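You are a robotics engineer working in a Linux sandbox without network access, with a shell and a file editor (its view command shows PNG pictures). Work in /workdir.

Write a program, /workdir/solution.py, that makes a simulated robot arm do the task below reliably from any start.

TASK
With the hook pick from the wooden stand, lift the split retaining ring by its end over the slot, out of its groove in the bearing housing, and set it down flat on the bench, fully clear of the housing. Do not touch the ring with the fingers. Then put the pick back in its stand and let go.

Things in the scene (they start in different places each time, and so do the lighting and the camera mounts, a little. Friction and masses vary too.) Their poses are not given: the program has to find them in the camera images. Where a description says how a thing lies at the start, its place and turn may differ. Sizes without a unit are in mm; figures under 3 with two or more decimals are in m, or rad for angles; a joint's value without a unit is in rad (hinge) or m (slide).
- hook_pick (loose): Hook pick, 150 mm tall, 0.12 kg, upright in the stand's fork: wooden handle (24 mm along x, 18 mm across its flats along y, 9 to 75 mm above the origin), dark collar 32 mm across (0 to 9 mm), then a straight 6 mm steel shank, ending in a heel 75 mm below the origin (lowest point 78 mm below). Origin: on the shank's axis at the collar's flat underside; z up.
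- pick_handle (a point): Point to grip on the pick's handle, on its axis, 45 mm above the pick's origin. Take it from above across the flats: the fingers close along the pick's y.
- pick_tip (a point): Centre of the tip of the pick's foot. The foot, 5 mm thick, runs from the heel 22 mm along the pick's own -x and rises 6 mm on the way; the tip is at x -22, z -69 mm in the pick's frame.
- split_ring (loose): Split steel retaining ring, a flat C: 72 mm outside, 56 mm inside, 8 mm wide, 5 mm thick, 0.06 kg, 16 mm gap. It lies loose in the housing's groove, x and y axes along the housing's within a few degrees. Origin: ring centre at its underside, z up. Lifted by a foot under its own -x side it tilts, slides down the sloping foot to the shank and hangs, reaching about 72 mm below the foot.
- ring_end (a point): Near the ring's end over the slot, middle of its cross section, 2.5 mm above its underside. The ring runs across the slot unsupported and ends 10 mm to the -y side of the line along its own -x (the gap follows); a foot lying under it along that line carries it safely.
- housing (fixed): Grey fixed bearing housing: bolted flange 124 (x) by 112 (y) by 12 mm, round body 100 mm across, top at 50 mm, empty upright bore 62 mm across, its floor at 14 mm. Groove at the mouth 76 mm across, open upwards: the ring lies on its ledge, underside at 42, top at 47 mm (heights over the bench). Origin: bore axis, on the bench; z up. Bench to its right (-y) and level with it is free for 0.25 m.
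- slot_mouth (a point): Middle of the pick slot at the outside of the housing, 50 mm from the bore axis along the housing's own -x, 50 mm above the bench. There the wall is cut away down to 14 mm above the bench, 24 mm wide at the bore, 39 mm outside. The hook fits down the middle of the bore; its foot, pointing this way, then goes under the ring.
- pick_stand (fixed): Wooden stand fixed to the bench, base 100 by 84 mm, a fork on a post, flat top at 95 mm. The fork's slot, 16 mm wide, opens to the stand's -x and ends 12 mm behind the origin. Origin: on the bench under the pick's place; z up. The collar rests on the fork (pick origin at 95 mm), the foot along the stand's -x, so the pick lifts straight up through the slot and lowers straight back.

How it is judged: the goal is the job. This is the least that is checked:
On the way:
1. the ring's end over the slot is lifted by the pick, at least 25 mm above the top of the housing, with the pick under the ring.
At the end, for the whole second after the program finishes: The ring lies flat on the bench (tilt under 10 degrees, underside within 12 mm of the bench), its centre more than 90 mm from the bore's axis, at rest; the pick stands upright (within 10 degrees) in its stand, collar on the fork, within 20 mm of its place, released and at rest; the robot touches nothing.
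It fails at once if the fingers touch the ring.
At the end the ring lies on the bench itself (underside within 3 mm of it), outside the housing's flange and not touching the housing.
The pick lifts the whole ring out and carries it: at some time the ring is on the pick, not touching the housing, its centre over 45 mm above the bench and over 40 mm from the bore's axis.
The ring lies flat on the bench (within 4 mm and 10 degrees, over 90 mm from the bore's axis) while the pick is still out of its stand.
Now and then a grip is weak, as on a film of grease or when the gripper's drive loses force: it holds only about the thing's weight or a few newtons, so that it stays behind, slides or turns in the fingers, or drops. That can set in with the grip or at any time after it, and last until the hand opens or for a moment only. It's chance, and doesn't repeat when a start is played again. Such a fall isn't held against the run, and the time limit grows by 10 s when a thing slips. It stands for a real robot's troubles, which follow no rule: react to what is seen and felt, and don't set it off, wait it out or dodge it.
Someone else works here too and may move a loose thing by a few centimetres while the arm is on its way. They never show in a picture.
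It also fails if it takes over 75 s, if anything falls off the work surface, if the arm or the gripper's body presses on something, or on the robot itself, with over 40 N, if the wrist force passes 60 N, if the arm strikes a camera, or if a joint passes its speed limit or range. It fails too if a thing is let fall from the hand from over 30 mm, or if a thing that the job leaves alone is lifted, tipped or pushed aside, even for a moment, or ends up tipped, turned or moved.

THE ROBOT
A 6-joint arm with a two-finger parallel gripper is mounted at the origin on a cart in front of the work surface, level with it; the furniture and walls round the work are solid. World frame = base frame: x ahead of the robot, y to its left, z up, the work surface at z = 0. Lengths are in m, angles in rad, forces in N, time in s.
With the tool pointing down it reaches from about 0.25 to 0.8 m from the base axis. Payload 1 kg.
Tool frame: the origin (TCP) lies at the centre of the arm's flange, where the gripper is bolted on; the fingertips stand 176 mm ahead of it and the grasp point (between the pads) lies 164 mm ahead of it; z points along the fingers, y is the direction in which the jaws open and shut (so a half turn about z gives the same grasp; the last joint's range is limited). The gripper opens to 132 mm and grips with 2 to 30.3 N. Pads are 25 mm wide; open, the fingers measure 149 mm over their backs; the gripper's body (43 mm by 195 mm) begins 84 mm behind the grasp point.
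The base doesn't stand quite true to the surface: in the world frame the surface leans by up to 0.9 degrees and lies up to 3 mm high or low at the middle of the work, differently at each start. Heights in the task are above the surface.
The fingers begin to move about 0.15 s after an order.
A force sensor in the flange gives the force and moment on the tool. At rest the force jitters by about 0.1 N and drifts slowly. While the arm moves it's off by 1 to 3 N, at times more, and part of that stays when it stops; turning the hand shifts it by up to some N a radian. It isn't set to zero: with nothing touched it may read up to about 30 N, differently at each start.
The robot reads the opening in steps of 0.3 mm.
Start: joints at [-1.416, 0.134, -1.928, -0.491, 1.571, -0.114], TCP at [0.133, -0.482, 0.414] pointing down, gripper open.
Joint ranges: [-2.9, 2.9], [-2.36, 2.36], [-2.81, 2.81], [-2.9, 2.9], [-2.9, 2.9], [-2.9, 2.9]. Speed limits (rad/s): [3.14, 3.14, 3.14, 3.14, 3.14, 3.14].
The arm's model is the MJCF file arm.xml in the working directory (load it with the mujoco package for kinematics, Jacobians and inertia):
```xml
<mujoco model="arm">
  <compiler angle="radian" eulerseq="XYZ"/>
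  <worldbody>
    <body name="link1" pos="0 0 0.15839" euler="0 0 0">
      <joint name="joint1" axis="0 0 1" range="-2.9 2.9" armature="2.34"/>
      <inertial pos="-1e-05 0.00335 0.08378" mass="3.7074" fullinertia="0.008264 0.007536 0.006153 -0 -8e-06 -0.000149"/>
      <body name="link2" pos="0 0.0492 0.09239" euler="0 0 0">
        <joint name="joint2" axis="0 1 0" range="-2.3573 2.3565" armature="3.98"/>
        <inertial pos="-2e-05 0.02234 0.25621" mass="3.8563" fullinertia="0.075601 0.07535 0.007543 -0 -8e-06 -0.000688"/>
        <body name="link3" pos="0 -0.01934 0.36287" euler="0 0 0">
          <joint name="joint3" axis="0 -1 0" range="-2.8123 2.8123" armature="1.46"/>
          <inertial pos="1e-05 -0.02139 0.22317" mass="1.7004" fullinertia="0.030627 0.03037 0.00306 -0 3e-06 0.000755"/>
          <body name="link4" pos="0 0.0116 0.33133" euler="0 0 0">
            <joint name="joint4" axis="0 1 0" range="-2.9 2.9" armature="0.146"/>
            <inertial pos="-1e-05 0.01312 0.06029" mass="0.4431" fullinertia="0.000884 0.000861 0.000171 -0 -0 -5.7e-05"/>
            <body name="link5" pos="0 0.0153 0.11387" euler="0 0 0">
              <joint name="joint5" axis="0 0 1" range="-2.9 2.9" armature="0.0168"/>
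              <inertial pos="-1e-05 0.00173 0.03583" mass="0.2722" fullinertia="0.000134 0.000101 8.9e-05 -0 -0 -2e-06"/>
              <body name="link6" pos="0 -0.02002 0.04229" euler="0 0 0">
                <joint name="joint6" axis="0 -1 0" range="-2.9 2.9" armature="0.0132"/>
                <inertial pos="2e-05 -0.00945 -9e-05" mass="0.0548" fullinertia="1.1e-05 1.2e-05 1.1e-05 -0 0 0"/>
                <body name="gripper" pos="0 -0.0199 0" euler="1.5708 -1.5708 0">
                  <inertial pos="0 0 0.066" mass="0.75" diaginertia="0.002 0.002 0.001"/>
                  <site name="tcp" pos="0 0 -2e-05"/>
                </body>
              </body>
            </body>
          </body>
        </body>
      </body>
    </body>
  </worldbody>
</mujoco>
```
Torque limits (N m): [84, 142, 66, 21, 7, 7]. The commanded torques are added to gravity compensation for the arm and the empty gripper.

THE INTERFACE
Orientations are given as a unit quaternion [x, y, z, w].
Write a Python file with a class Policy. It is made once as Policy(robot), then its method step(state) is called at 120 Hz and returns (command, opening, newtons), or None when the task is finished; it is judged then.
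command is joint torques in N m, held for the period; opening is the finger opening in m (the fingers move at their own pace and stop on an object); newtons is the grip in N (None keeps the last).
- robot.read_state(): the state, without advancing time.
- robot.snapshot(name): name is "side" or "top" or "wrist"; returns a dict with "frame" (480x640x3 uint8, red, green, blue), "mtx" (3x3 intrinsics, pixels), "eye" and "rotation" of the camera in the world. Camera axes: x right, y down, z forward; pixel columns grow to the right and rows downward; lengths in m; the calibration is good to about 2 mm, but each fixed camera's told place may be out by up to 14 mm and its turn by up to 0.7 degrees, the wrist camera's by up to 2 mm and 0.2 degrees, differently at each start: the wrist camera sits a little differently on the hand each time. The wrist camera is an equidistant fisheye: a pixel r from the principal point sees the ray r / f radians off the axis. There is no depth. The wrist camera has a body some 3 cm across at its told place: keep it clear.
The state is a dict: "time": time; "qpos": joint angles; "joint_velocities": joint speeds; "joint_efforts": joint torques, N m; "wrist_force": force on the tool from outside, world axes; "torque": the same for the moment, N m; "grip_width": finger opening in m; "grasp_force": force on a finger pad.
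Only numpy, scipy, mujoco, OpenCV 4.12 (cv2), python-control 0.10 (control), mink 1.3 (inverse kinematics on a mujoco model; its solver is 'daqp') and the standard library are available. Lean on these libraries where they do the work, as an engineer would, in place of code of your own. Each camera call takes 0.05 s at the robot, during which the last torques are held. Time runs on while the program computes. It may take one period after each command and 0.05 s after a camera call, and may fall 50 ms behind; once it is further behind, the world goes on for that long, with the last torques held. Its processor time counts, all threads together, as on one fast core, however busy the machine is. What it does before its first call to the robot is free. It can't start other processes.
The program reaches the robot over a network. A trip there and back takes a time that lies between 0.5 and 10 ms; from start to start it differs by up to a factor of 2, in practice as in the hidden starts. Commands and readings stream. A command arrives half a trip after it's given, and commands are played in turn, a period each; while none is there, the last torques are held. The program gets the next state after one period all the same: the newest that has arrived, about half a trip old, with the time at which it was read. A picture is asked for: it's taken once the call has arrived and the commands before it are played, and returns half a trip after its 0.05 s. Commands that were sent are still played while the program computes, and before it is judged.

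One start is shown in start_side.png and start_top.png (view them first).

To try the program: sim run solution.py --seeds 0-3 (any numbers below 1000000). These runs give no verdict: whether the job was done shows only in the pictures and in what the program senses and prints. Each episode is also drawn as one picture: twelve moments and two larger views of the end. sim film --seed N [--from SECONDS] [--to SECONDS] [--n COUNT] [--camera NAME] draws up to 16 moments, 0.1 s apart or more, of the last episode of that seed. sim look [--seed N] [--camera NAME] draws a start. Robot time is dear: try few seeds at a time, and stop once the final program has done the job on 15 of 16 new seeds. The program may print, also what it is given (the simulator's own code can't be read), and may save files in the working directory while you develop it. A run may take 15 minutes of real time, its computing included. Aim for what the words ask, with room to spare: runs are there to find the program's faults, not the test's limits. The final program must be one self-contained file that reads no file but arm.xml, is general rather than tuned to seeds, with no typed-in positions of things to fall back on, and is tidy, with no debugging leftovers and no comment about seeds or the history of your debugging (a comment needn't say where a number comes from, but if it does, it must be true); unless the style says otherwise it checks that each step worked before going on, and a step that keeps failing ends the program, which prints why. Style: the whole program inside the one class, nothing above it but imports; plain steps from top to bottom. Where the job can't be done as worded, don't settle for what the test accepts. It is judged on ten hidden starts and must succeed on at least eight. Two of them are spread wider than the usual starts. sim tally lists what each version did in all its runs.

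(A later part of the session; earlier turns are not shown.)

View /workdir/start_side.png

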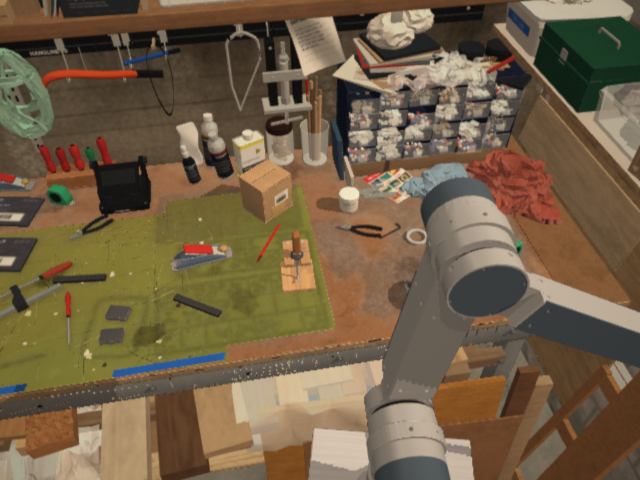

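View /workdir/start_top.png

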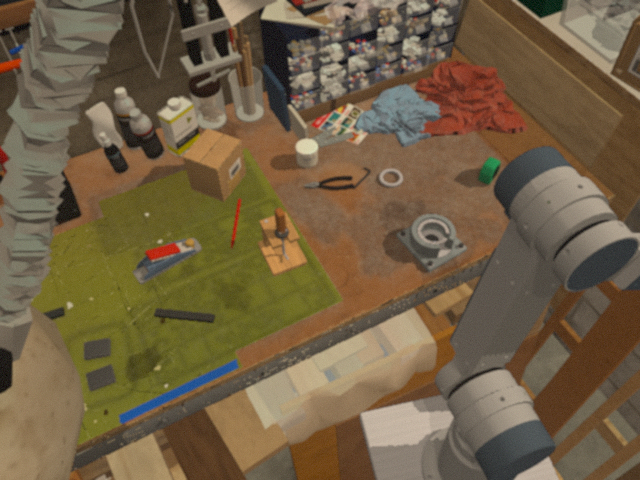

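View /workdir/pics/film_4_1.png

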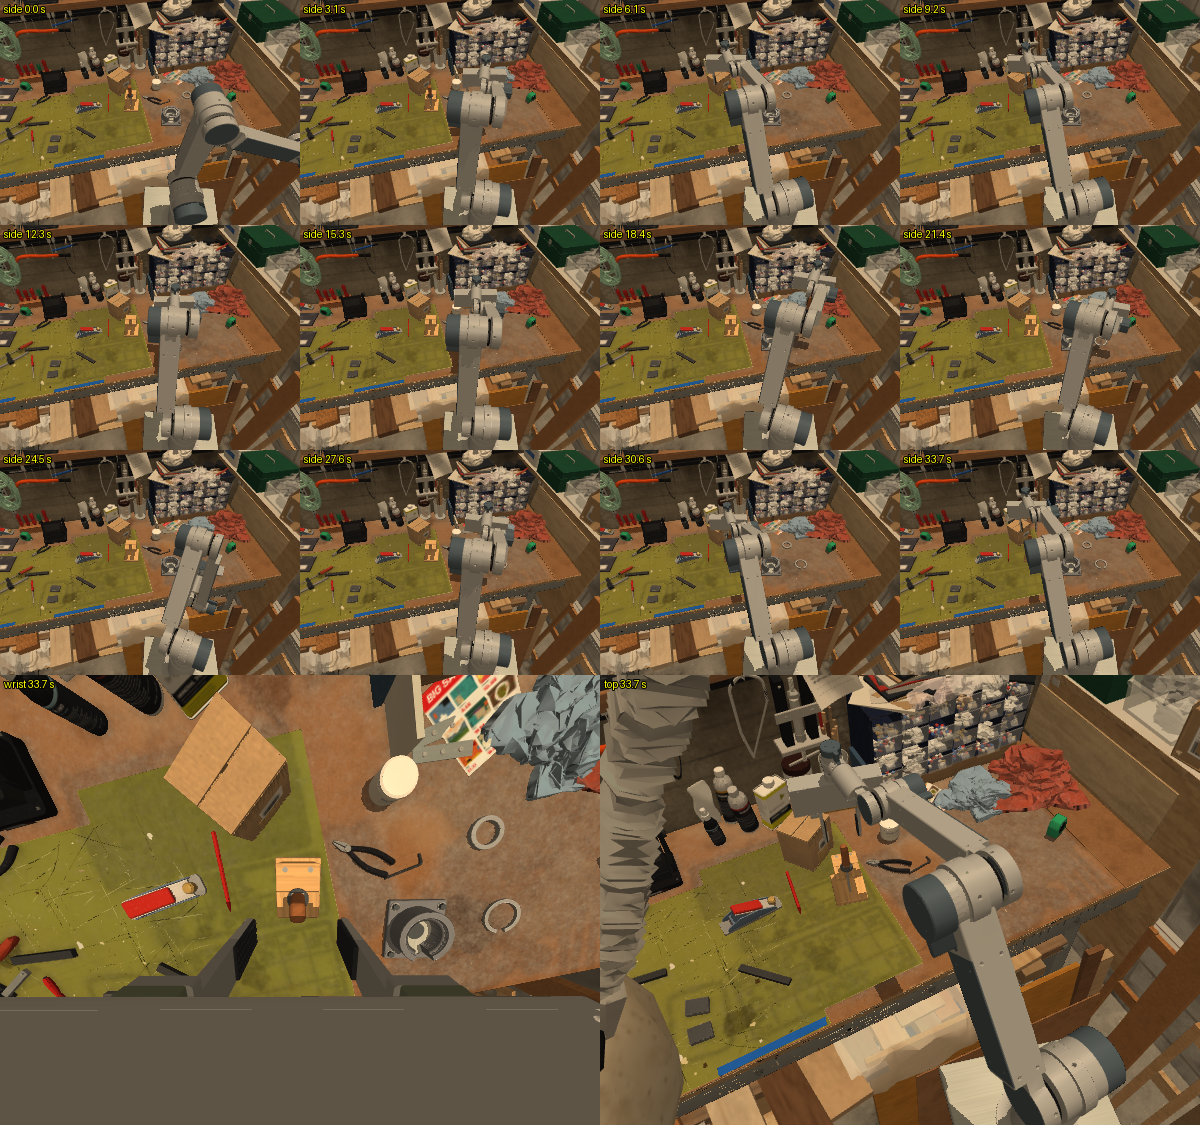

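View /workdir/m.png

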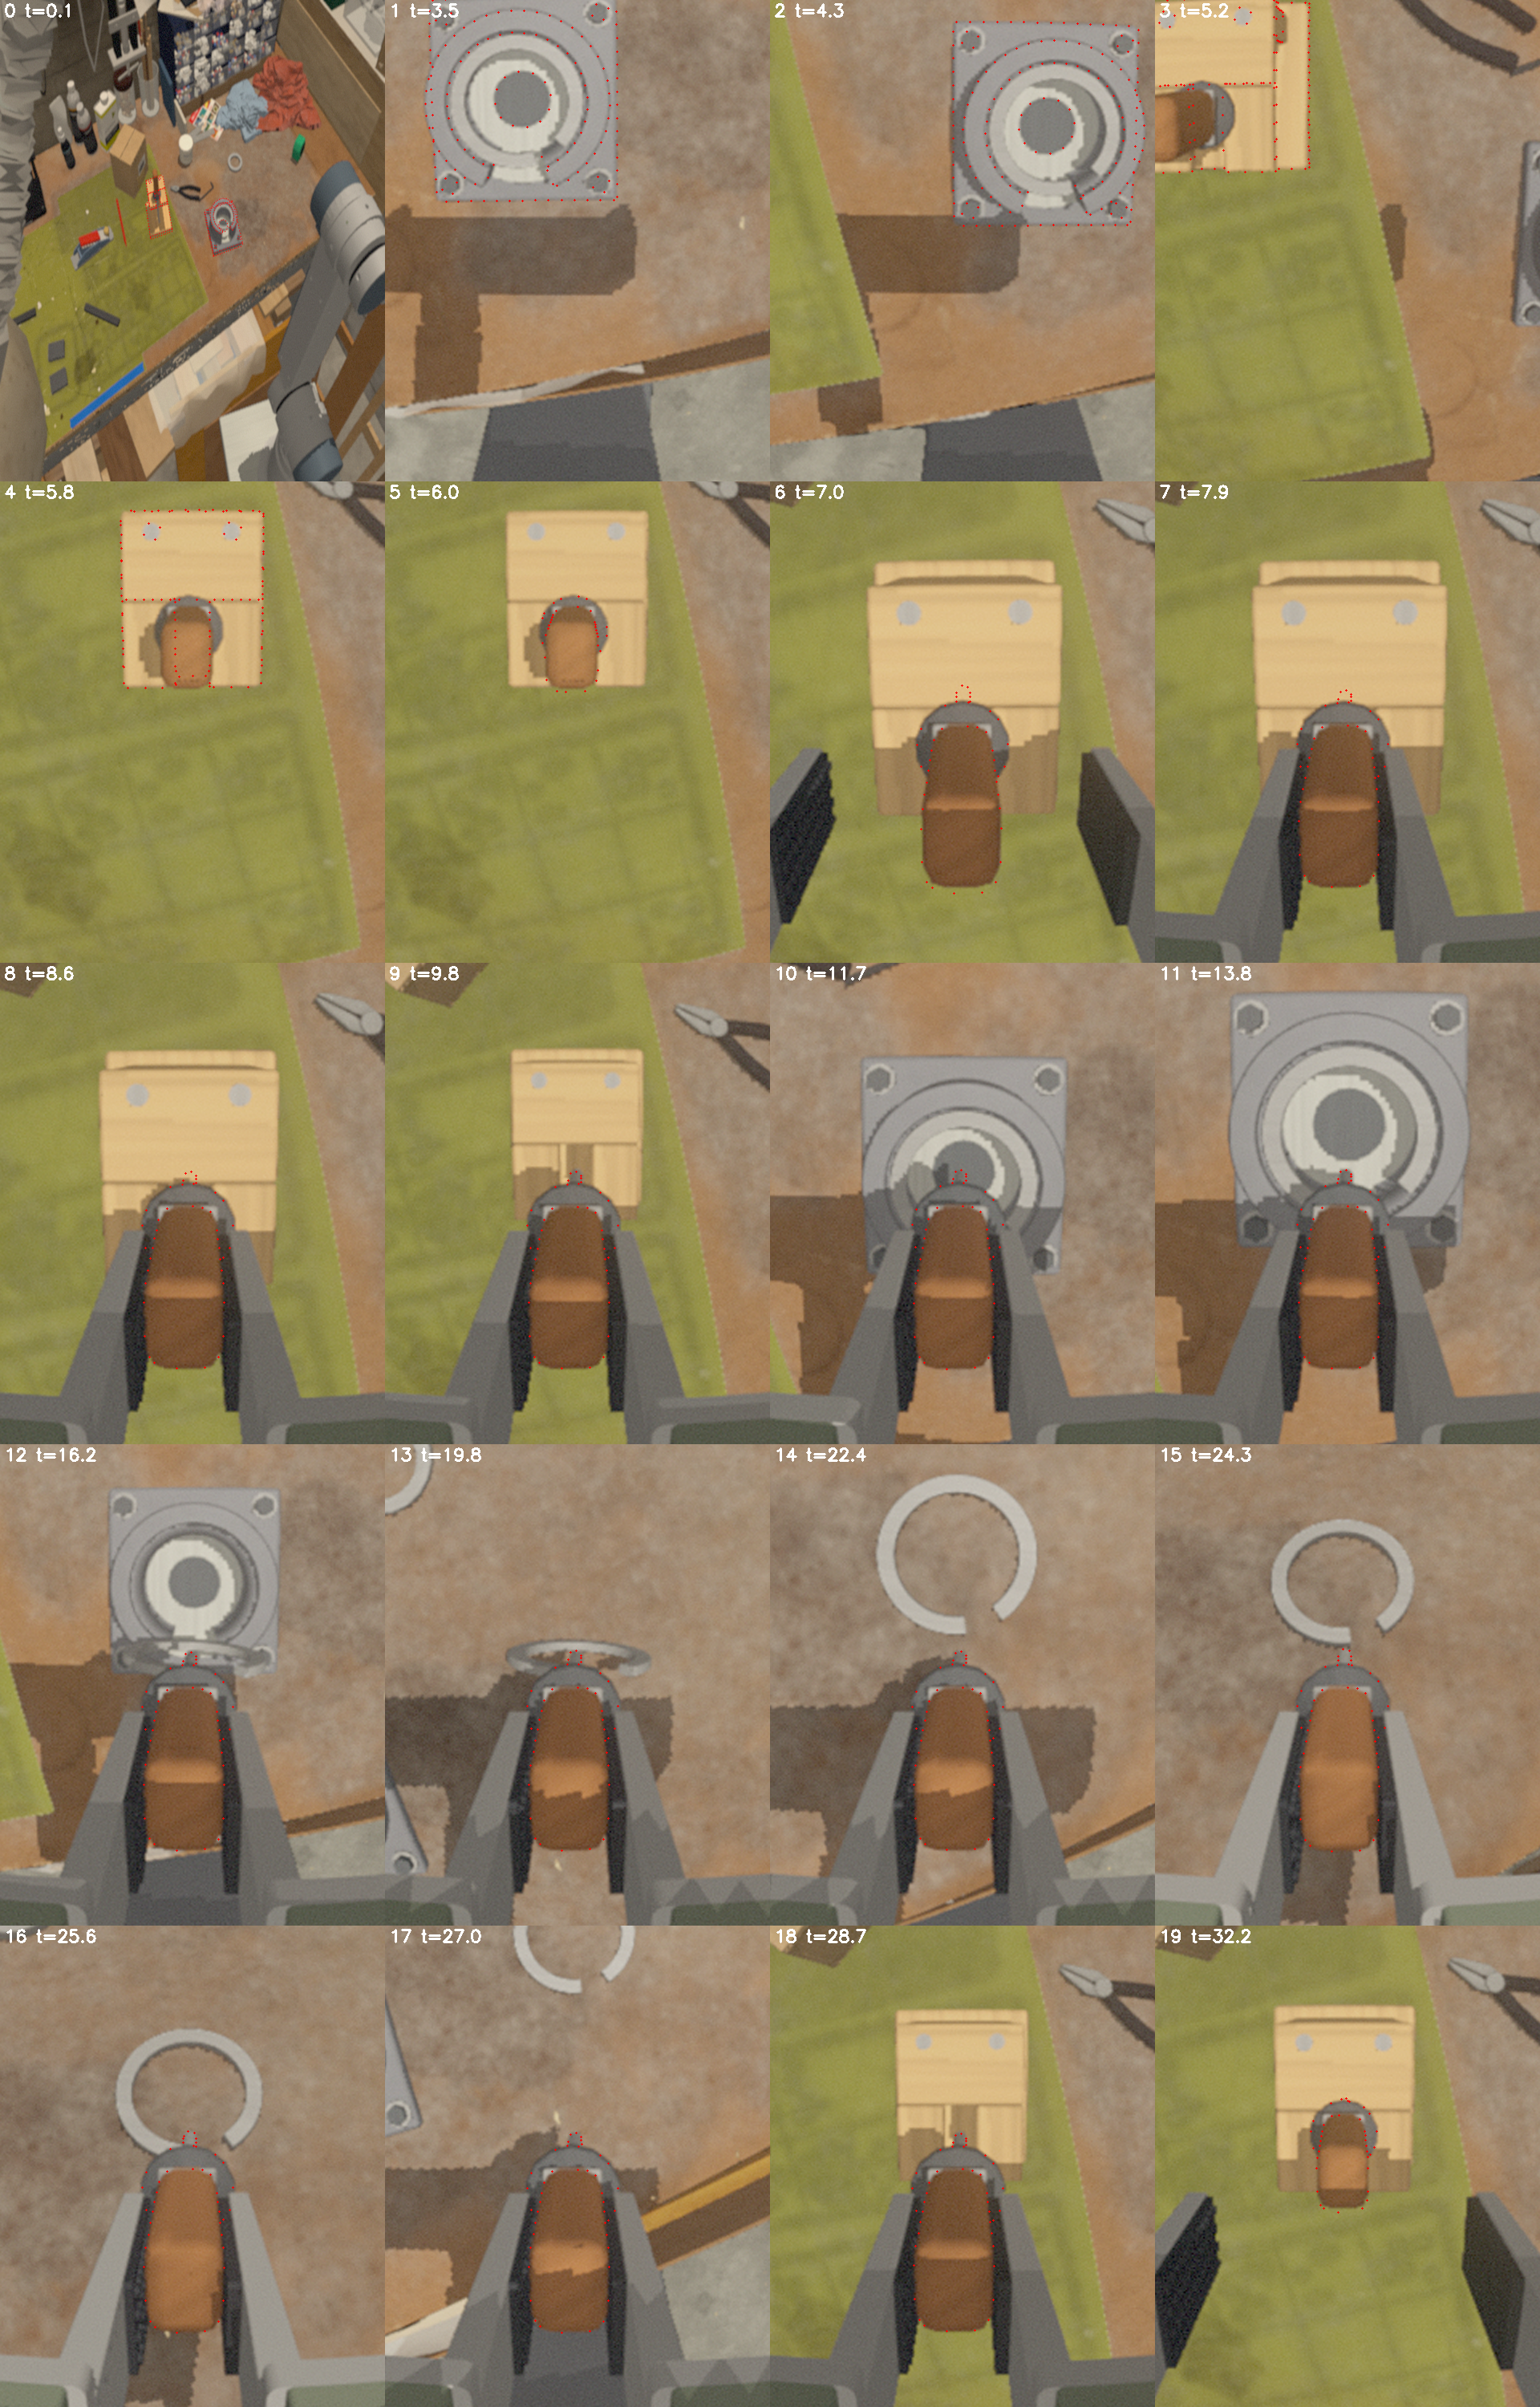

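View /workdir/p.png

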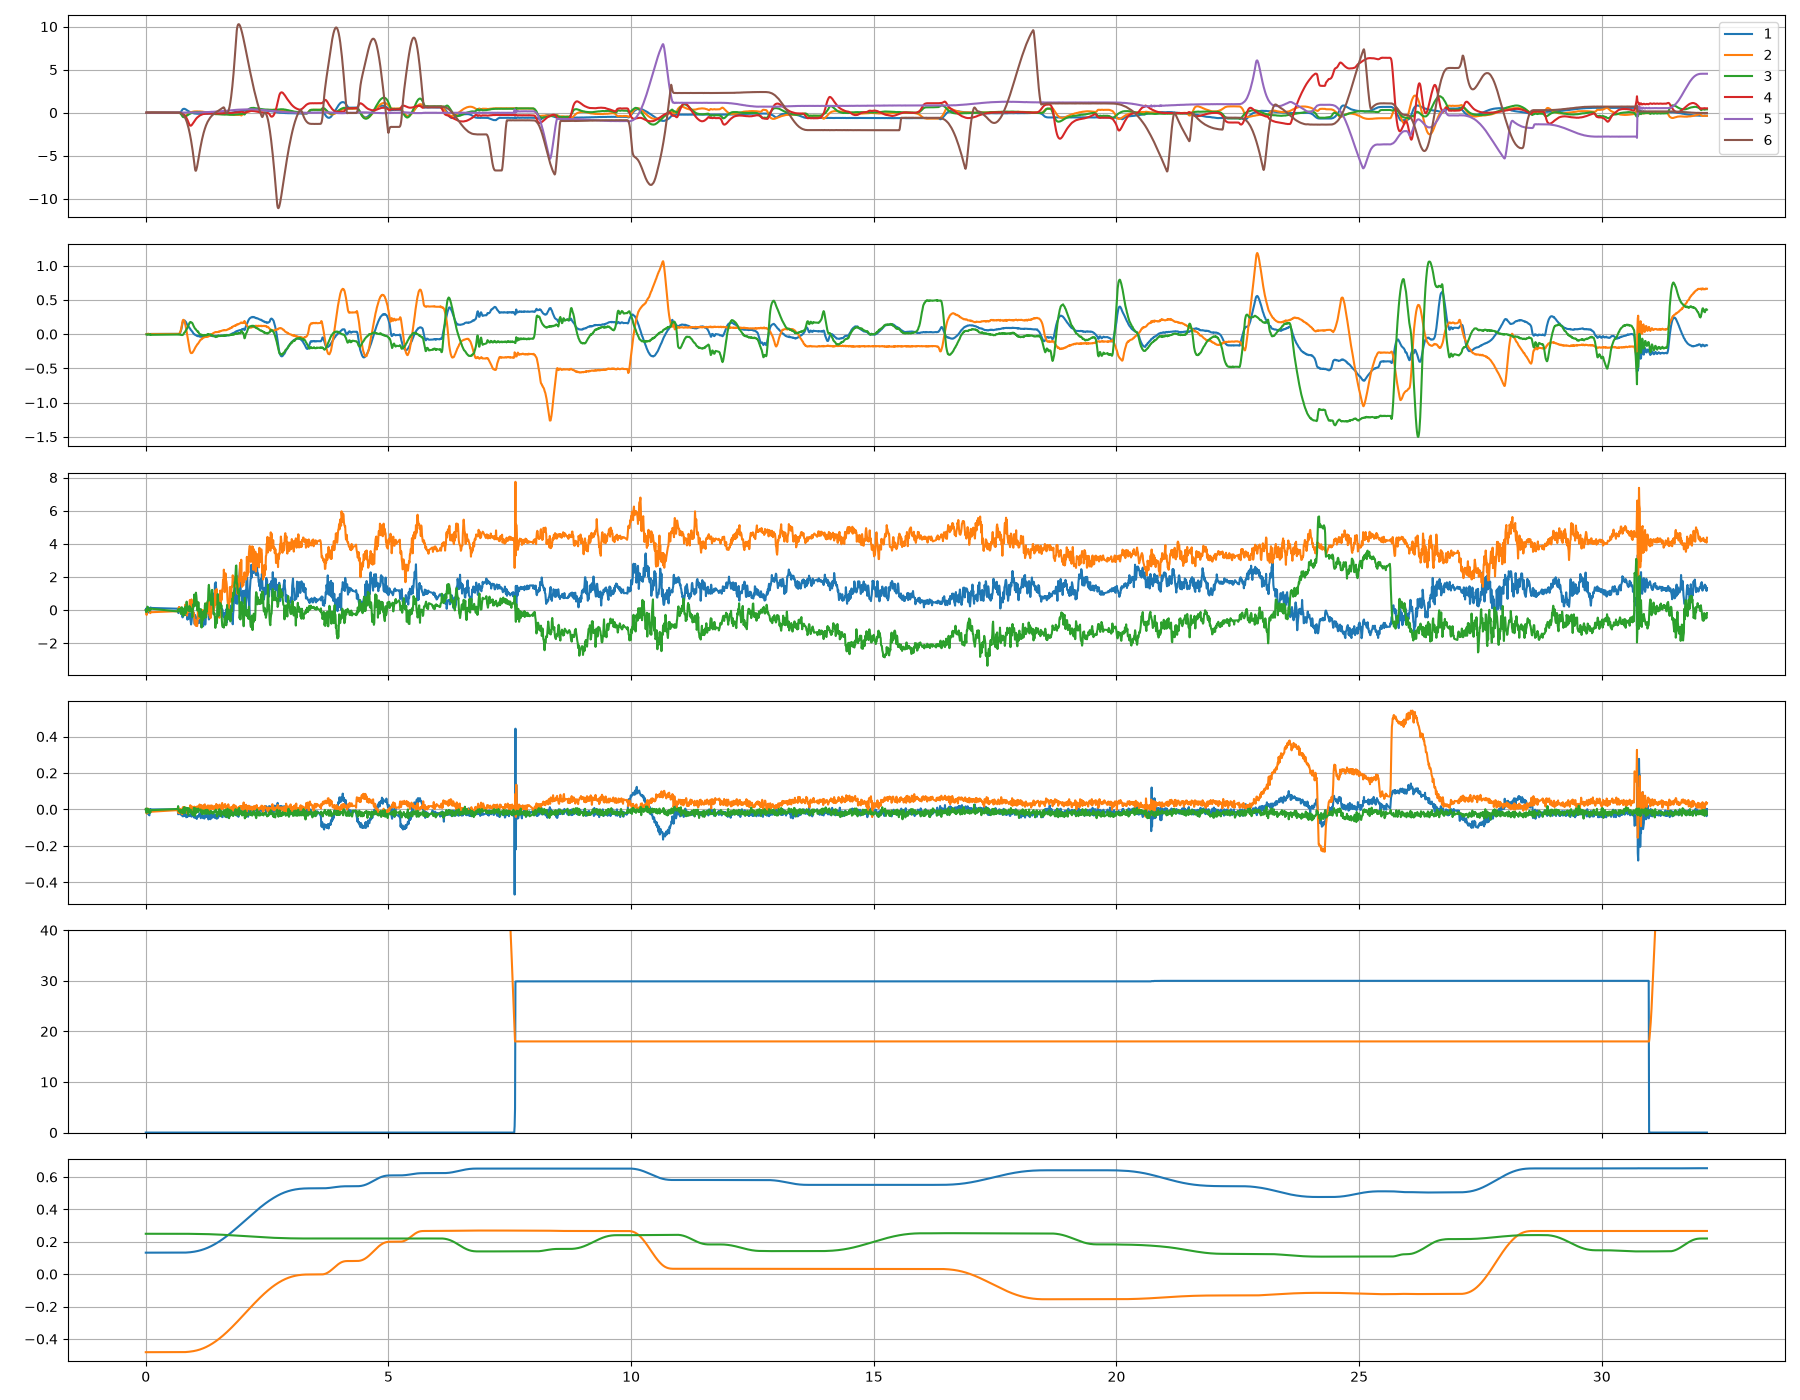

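```bash
cd /workdir; sim film --seed 1 --from 19.6 --to 21.1 --n 16 --camera wrist; python -c "
import pickle,numpy as np,cv2
np.set_printoptions(suppress=True,linewidth=170,precision=3)
log,pics,notes,fr=pickle.load(open('data/s1.pkl','rb'))
t=np.array([l[0]['time'] for l in log]);v=np.array([l[0]['joint_velocities'] for l in log]);print(abs(v).max(0),t[abs(v).argmax(0)])
for l in log:
    if 30.66<l[0]['time']<30.9 or l[0]['time']>32.1: print(round(l[0]['time'],3),l[0]['joint_velocities'],l[2],l[0]['wrist_force'])
for l in log[::6]:
    if 19.7<l[0]['time']<21: print(round(l[0]['time'],3),(np.linalg.inv(fr['spot'])@np.r_[l[3],1])[:3]-[0,0,.121],l[0]['torque'])
cv2.imwrite('m.png',np.hstack([cv2.resize(pics[i]['frame'][190:280,250:390,::-1],None,fx=6,fy=6,interpolation=cv2.INTER_CUBIC) for i in (12,13)]))
"
```

View /workdir/m.png

```text
picture: /workdir/pics/part_0_1.png
[1.033 1.316 1.029 3.143 0.164 0.675] [ 2.05  26.283 26.5   26.375 26.4   10.458]
30.667 [-0.001  0.019 -0.01  -0.029 -0.     0.   ] [ 3.743  6.806 -2.684 -1.01  -0.366  0.194] [ 1.573 -0.036 -2.148]
30.675 [ 0.     0.018 -0.009 -0.04   0.     0.001] [ 3.611  7.193 -2.91  -0.922 -0.368  0.193] [ 1.037 -0.388  0.221]
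30.683 [-0.     0.015 -0.006 -0.047  0.    -0.   ] [ 3.702  7.92  -3.316 -0.84  -0.366  0.192] [ 1.152 -0.198  0.151]
30.692 [ 0.001  0.012 -0.002 -0.058  0.    -0.   ] [ 3.574  8.694 -3.826 -0.715 -0.368  0.192] [ 1.203 -0.289  0.124]
30.7 [ 0.001  0.01  -0.002 -0.061  0.    -0.001] [ 3.597  9.291 -4.008 -0.644 -0.368  0.193] [ 1.269 -0.201  0.335]
30.708 [-0.     0.012 -0.002 -0.061  0.    -0.001] [ 3.662  8.923 -4.039 -0.612 -0.367  0.194] [ 0.831 -0.377  1.071]
30.717 [-0.001  0.013 -0.003 -0.058  0.    -0.001] [-29.991 -40.404  20.726  -3.66   -0.037  -0.354] [ 1.018 -0.191  0.899]
30.725 [-0.082 -0.055  0.09  -0.192  0.    -0.032] [ 34.434  39.238 -22.63    4.073   0.187   0.297] [-0.412  1.17  -3.977]
30.733 [ 0.056  0.038 -0.059  0.079  0.041 -0.   ] [-3.581 -7.403  3.554 -0.375 -0.321  0.067] [ 1.921  1.808 -3.385]
30.742 [ 0.006  0.004 -0.008  0.    -0.072 -0.   ] [ 3.097  1.045 -1.421  0.401 -0.02   0.066] [ 3.886 -2.749 -1.089]
30.75 [-0.     0.    -0.001  0.001 -0.076 -0.001] [ 3.205  2.581 -1.57   0.433  0.154  0.066] [ 2.694 -2.744 -0.443]
30.758 [-0.001  0.     0.001  0.001 -0.001  0.001] [ 1.706  1.733 -1.181  0.404  0.101  0.067] [ 1.981 -1.154 -1.787]
30.767 [ 0.004  0.     0.    -0.001  0.026 -0.   ] [-0.051  0.053 -0.475  0.355  0.003  0.066] [ 0.332  2.572 -3.147]
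30.775 [ 0.006 -0.    -0.    -0.    -0.     0.002] [-0.298 -0.75   0.137  0.372  0.012  0.064] [0.043 1.525 0.035]
30.783 [-0.001  0.    -0.    -0.    -0.    -0.   ] [ 1.156 -0.225 -0.316  0.333  0.041  0.065] [ 0.608  1.318 -2.971]
30.792 [-0.     0.001  0.001  0.     0.001 -0.   ] [ 1.922  0.457 -0.592  0.373  0.082  0.066] [ 1.986 -2.231 -2.039]
30.8 [-0.     0.001  0.     0.     0.001  0.001] [ 2.326  1.036 -0.952  0.406  0.078  0.064] [ 2.5   -1.665 -1.633]
30.808 [-0. -0.  0. -0. -0.  0.] [ 1.938  1.109 -1.076  0.422  0.077  0.066] [ 2.848 -1.831 -1.421]
30.817 [-0.     0.     0.001 -0.    -0.001  0.   ] [ 1.326  1.554 -1.308  0.584  0.053  0.068] [ 2.048 -0.484 -2.19 ]
30.825 [ 0.     0.001  0.    -0.    -0.001 -0.   ] [ 0.801  1.018 -0.884  0.548  0.047  0.066] [ 1.604  0.206 -3.038]
30.833 [ 0.001 -0.     0.001  0.001  0.001  0.001] [ 0.77   0.71  -0.782  0.555  0.041  0.065] [ 1.537  0.209 -2.305]
30.842 [ 0.    -0.     0.     0.001  0.    -0.   ] [ 1.245  0.726 -0.903  0.554  0.051  0.067] [ 1.883  0.266 -2.71 ]
30.85 [-0.001  0.    -0.    -0.002  0.001  0.001] [ 1.789  1.129 -0.977  0.581  0.075  0.066] [ 2.063 -1.358 -2.674]
30.858 [-0.    -0.001 -0.001 -0.    -0.001  0.   ] [ 1.892  1.627 -1.195  0.592  0.073  0.067] [ 2.444 -1.27  -2.339]
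30.867 [ 0.001 -0.    -0.    -0.001  0.     0.001] [ 1.586  1.59  -1.298  0.608  0.067  0.066] [ 2.482 -1.313 -2.251]
30.875 [-0.    -0.     0.     0.001 -0.     0.001] [ 1.297  1.495 -1.219  0.592  0.057  0.064] [ 2.138 -0.307 -2.465]
30.883 [-0.001  0.001  0.001 -0.001  0.001 -0.   ] [ 1.127  1.101 -1.033  0.582  0.052  0.068] [ 1.766 -0.123 -2.556]
30.892 [-0.     0.    -0.    -0.001  0.     0.001] [ 1.153  0.908 -0.848  0.579  0.052  0.069] [ 1.656  0.024 -2.693]
32.108 [ 0.    -0.001 -0.001 -0.     0.     0.   ] [-1.107 -4.34   1.957  0.472  0.326  0.022] [ 1.966 -0.629 -2.204]
32.117 [ 0.001 -0.001 -0.    -0.    -0.    -0.   ] [-1.085 -4.307  1.922  0.471  0.328  0.022] [ 2.006 -0.591 -2.378]
32.125 [ 0.    -0.    -0.001  0.     0.001  0.   ] [-1.11  -4.376  2.005  0.464  0.329  0.021] [ 2.094 -0.693 -2.241]
32.133 [-0.001  0.001 -0.    -0.001 -0.    -0.   ] [-1.039 -4.82   2.071  0.457  0.333  0.024] [ 1.932 -0.699 -2.278]
32.142 [-0.001 -0.001 -0.001  0.     0.    -0.   ] [-0.968 -4.634  2.154  0.45   0.335  0.02 ] [ 2.022 -0.6   -2.537]
32.15 [-0.001  0.001 -0.001  0.     0.    -0.001] [ 0. -0.  0. -0. -0. -0.] [ 1.819 -0.642 -2.452]
32.158 [-0.     0.     0.     0.001  0.    -0.001] [ 0. -0.  0. -0. -0. -0.] [ 1.71  -0.739 -2.503]
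32.167 [-0.    -0.    -0.     0.001  0.    -0.   ] [ 0. -0.  0. -0. -0. -0.] [ 1.89  -0.439 -2.199]
19.708 [ 0.069 -0.001  0.068] [0.005 0.042 0.002]
19.808 [ 0.069 -0.001  0.068] [ 0.018  0.031 -0.012]
19.858 [ 0.069 -0.001  0.068] [ 0.002  0.045 -0.018]
19.908 [ 0.069 -0.001  0.068] [ 0.007  0.004 -0.017]
19.958 [ 0.068 -0.001  0.067] [ 0.011  0.037 -0.021]
20.008 [ 0.068 -0.001  0.067] [ 0.     0.004 -0.004]
20.058 [ 0.067 -0.001  0.066] [-0.001  0.037 -0.007]
20.108 [ 0.067 -0.001  0.066] [ 0.005  0.046 -0.016]
20.158 [ 0.066 -0.001  0.066] [0.009 0.037 0.009]
20.208 [ 0.065 -0.001  0.066] [ 0.004  0.024 -0.014]
20.258 [ 0.064 -0.001  0.066] [0.012 0.047 0.005]
20.308 [ 0.062 -0.001  0.065] [ 0.021  0.041 -0.003]
20.358 [ 0.06  -0.001  0.065] [0.014 0.036 0.001]
20.408 [ 0.058 -0.001  0.064] [-0.003  0.024 -0.006]
20.458 [ 0.056 -0.001  0.064] [ 0.016  0.035 -0.001]
20.508 [ 0.054 -0.001  0.063] [0.005 0.018 0.001]
20.558 [ 0.051 -0.001  0.063] [0.005 0.018 0.005]
20.608 [ 0.048 -0.001  0.062] [0.013 0.066 0.012]
20.658 [ 0.044 -0.001  0.061] [ 0.011  0.023 -0.007]
20.708 [ 0.041 -0.001  0.06 ] [-0.001  0.022  0.001]
20.758 [ 0.037 -0.001  0.059] [ 0.034  0.017 -0.017]
20.808 [ 0.033 -0.001  0.058] [-0.022  0.047 -0.007]
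20.858 [ 0.029 -0.001  0.057] [0.031 0.041 0.014]
20.908 [ 0.025 -0.001  0.055] [-0.036  0.039  0.004]
20.958 [ 0.021 -0.001  0.054] [ 0.002  0.025 -0.003]
```

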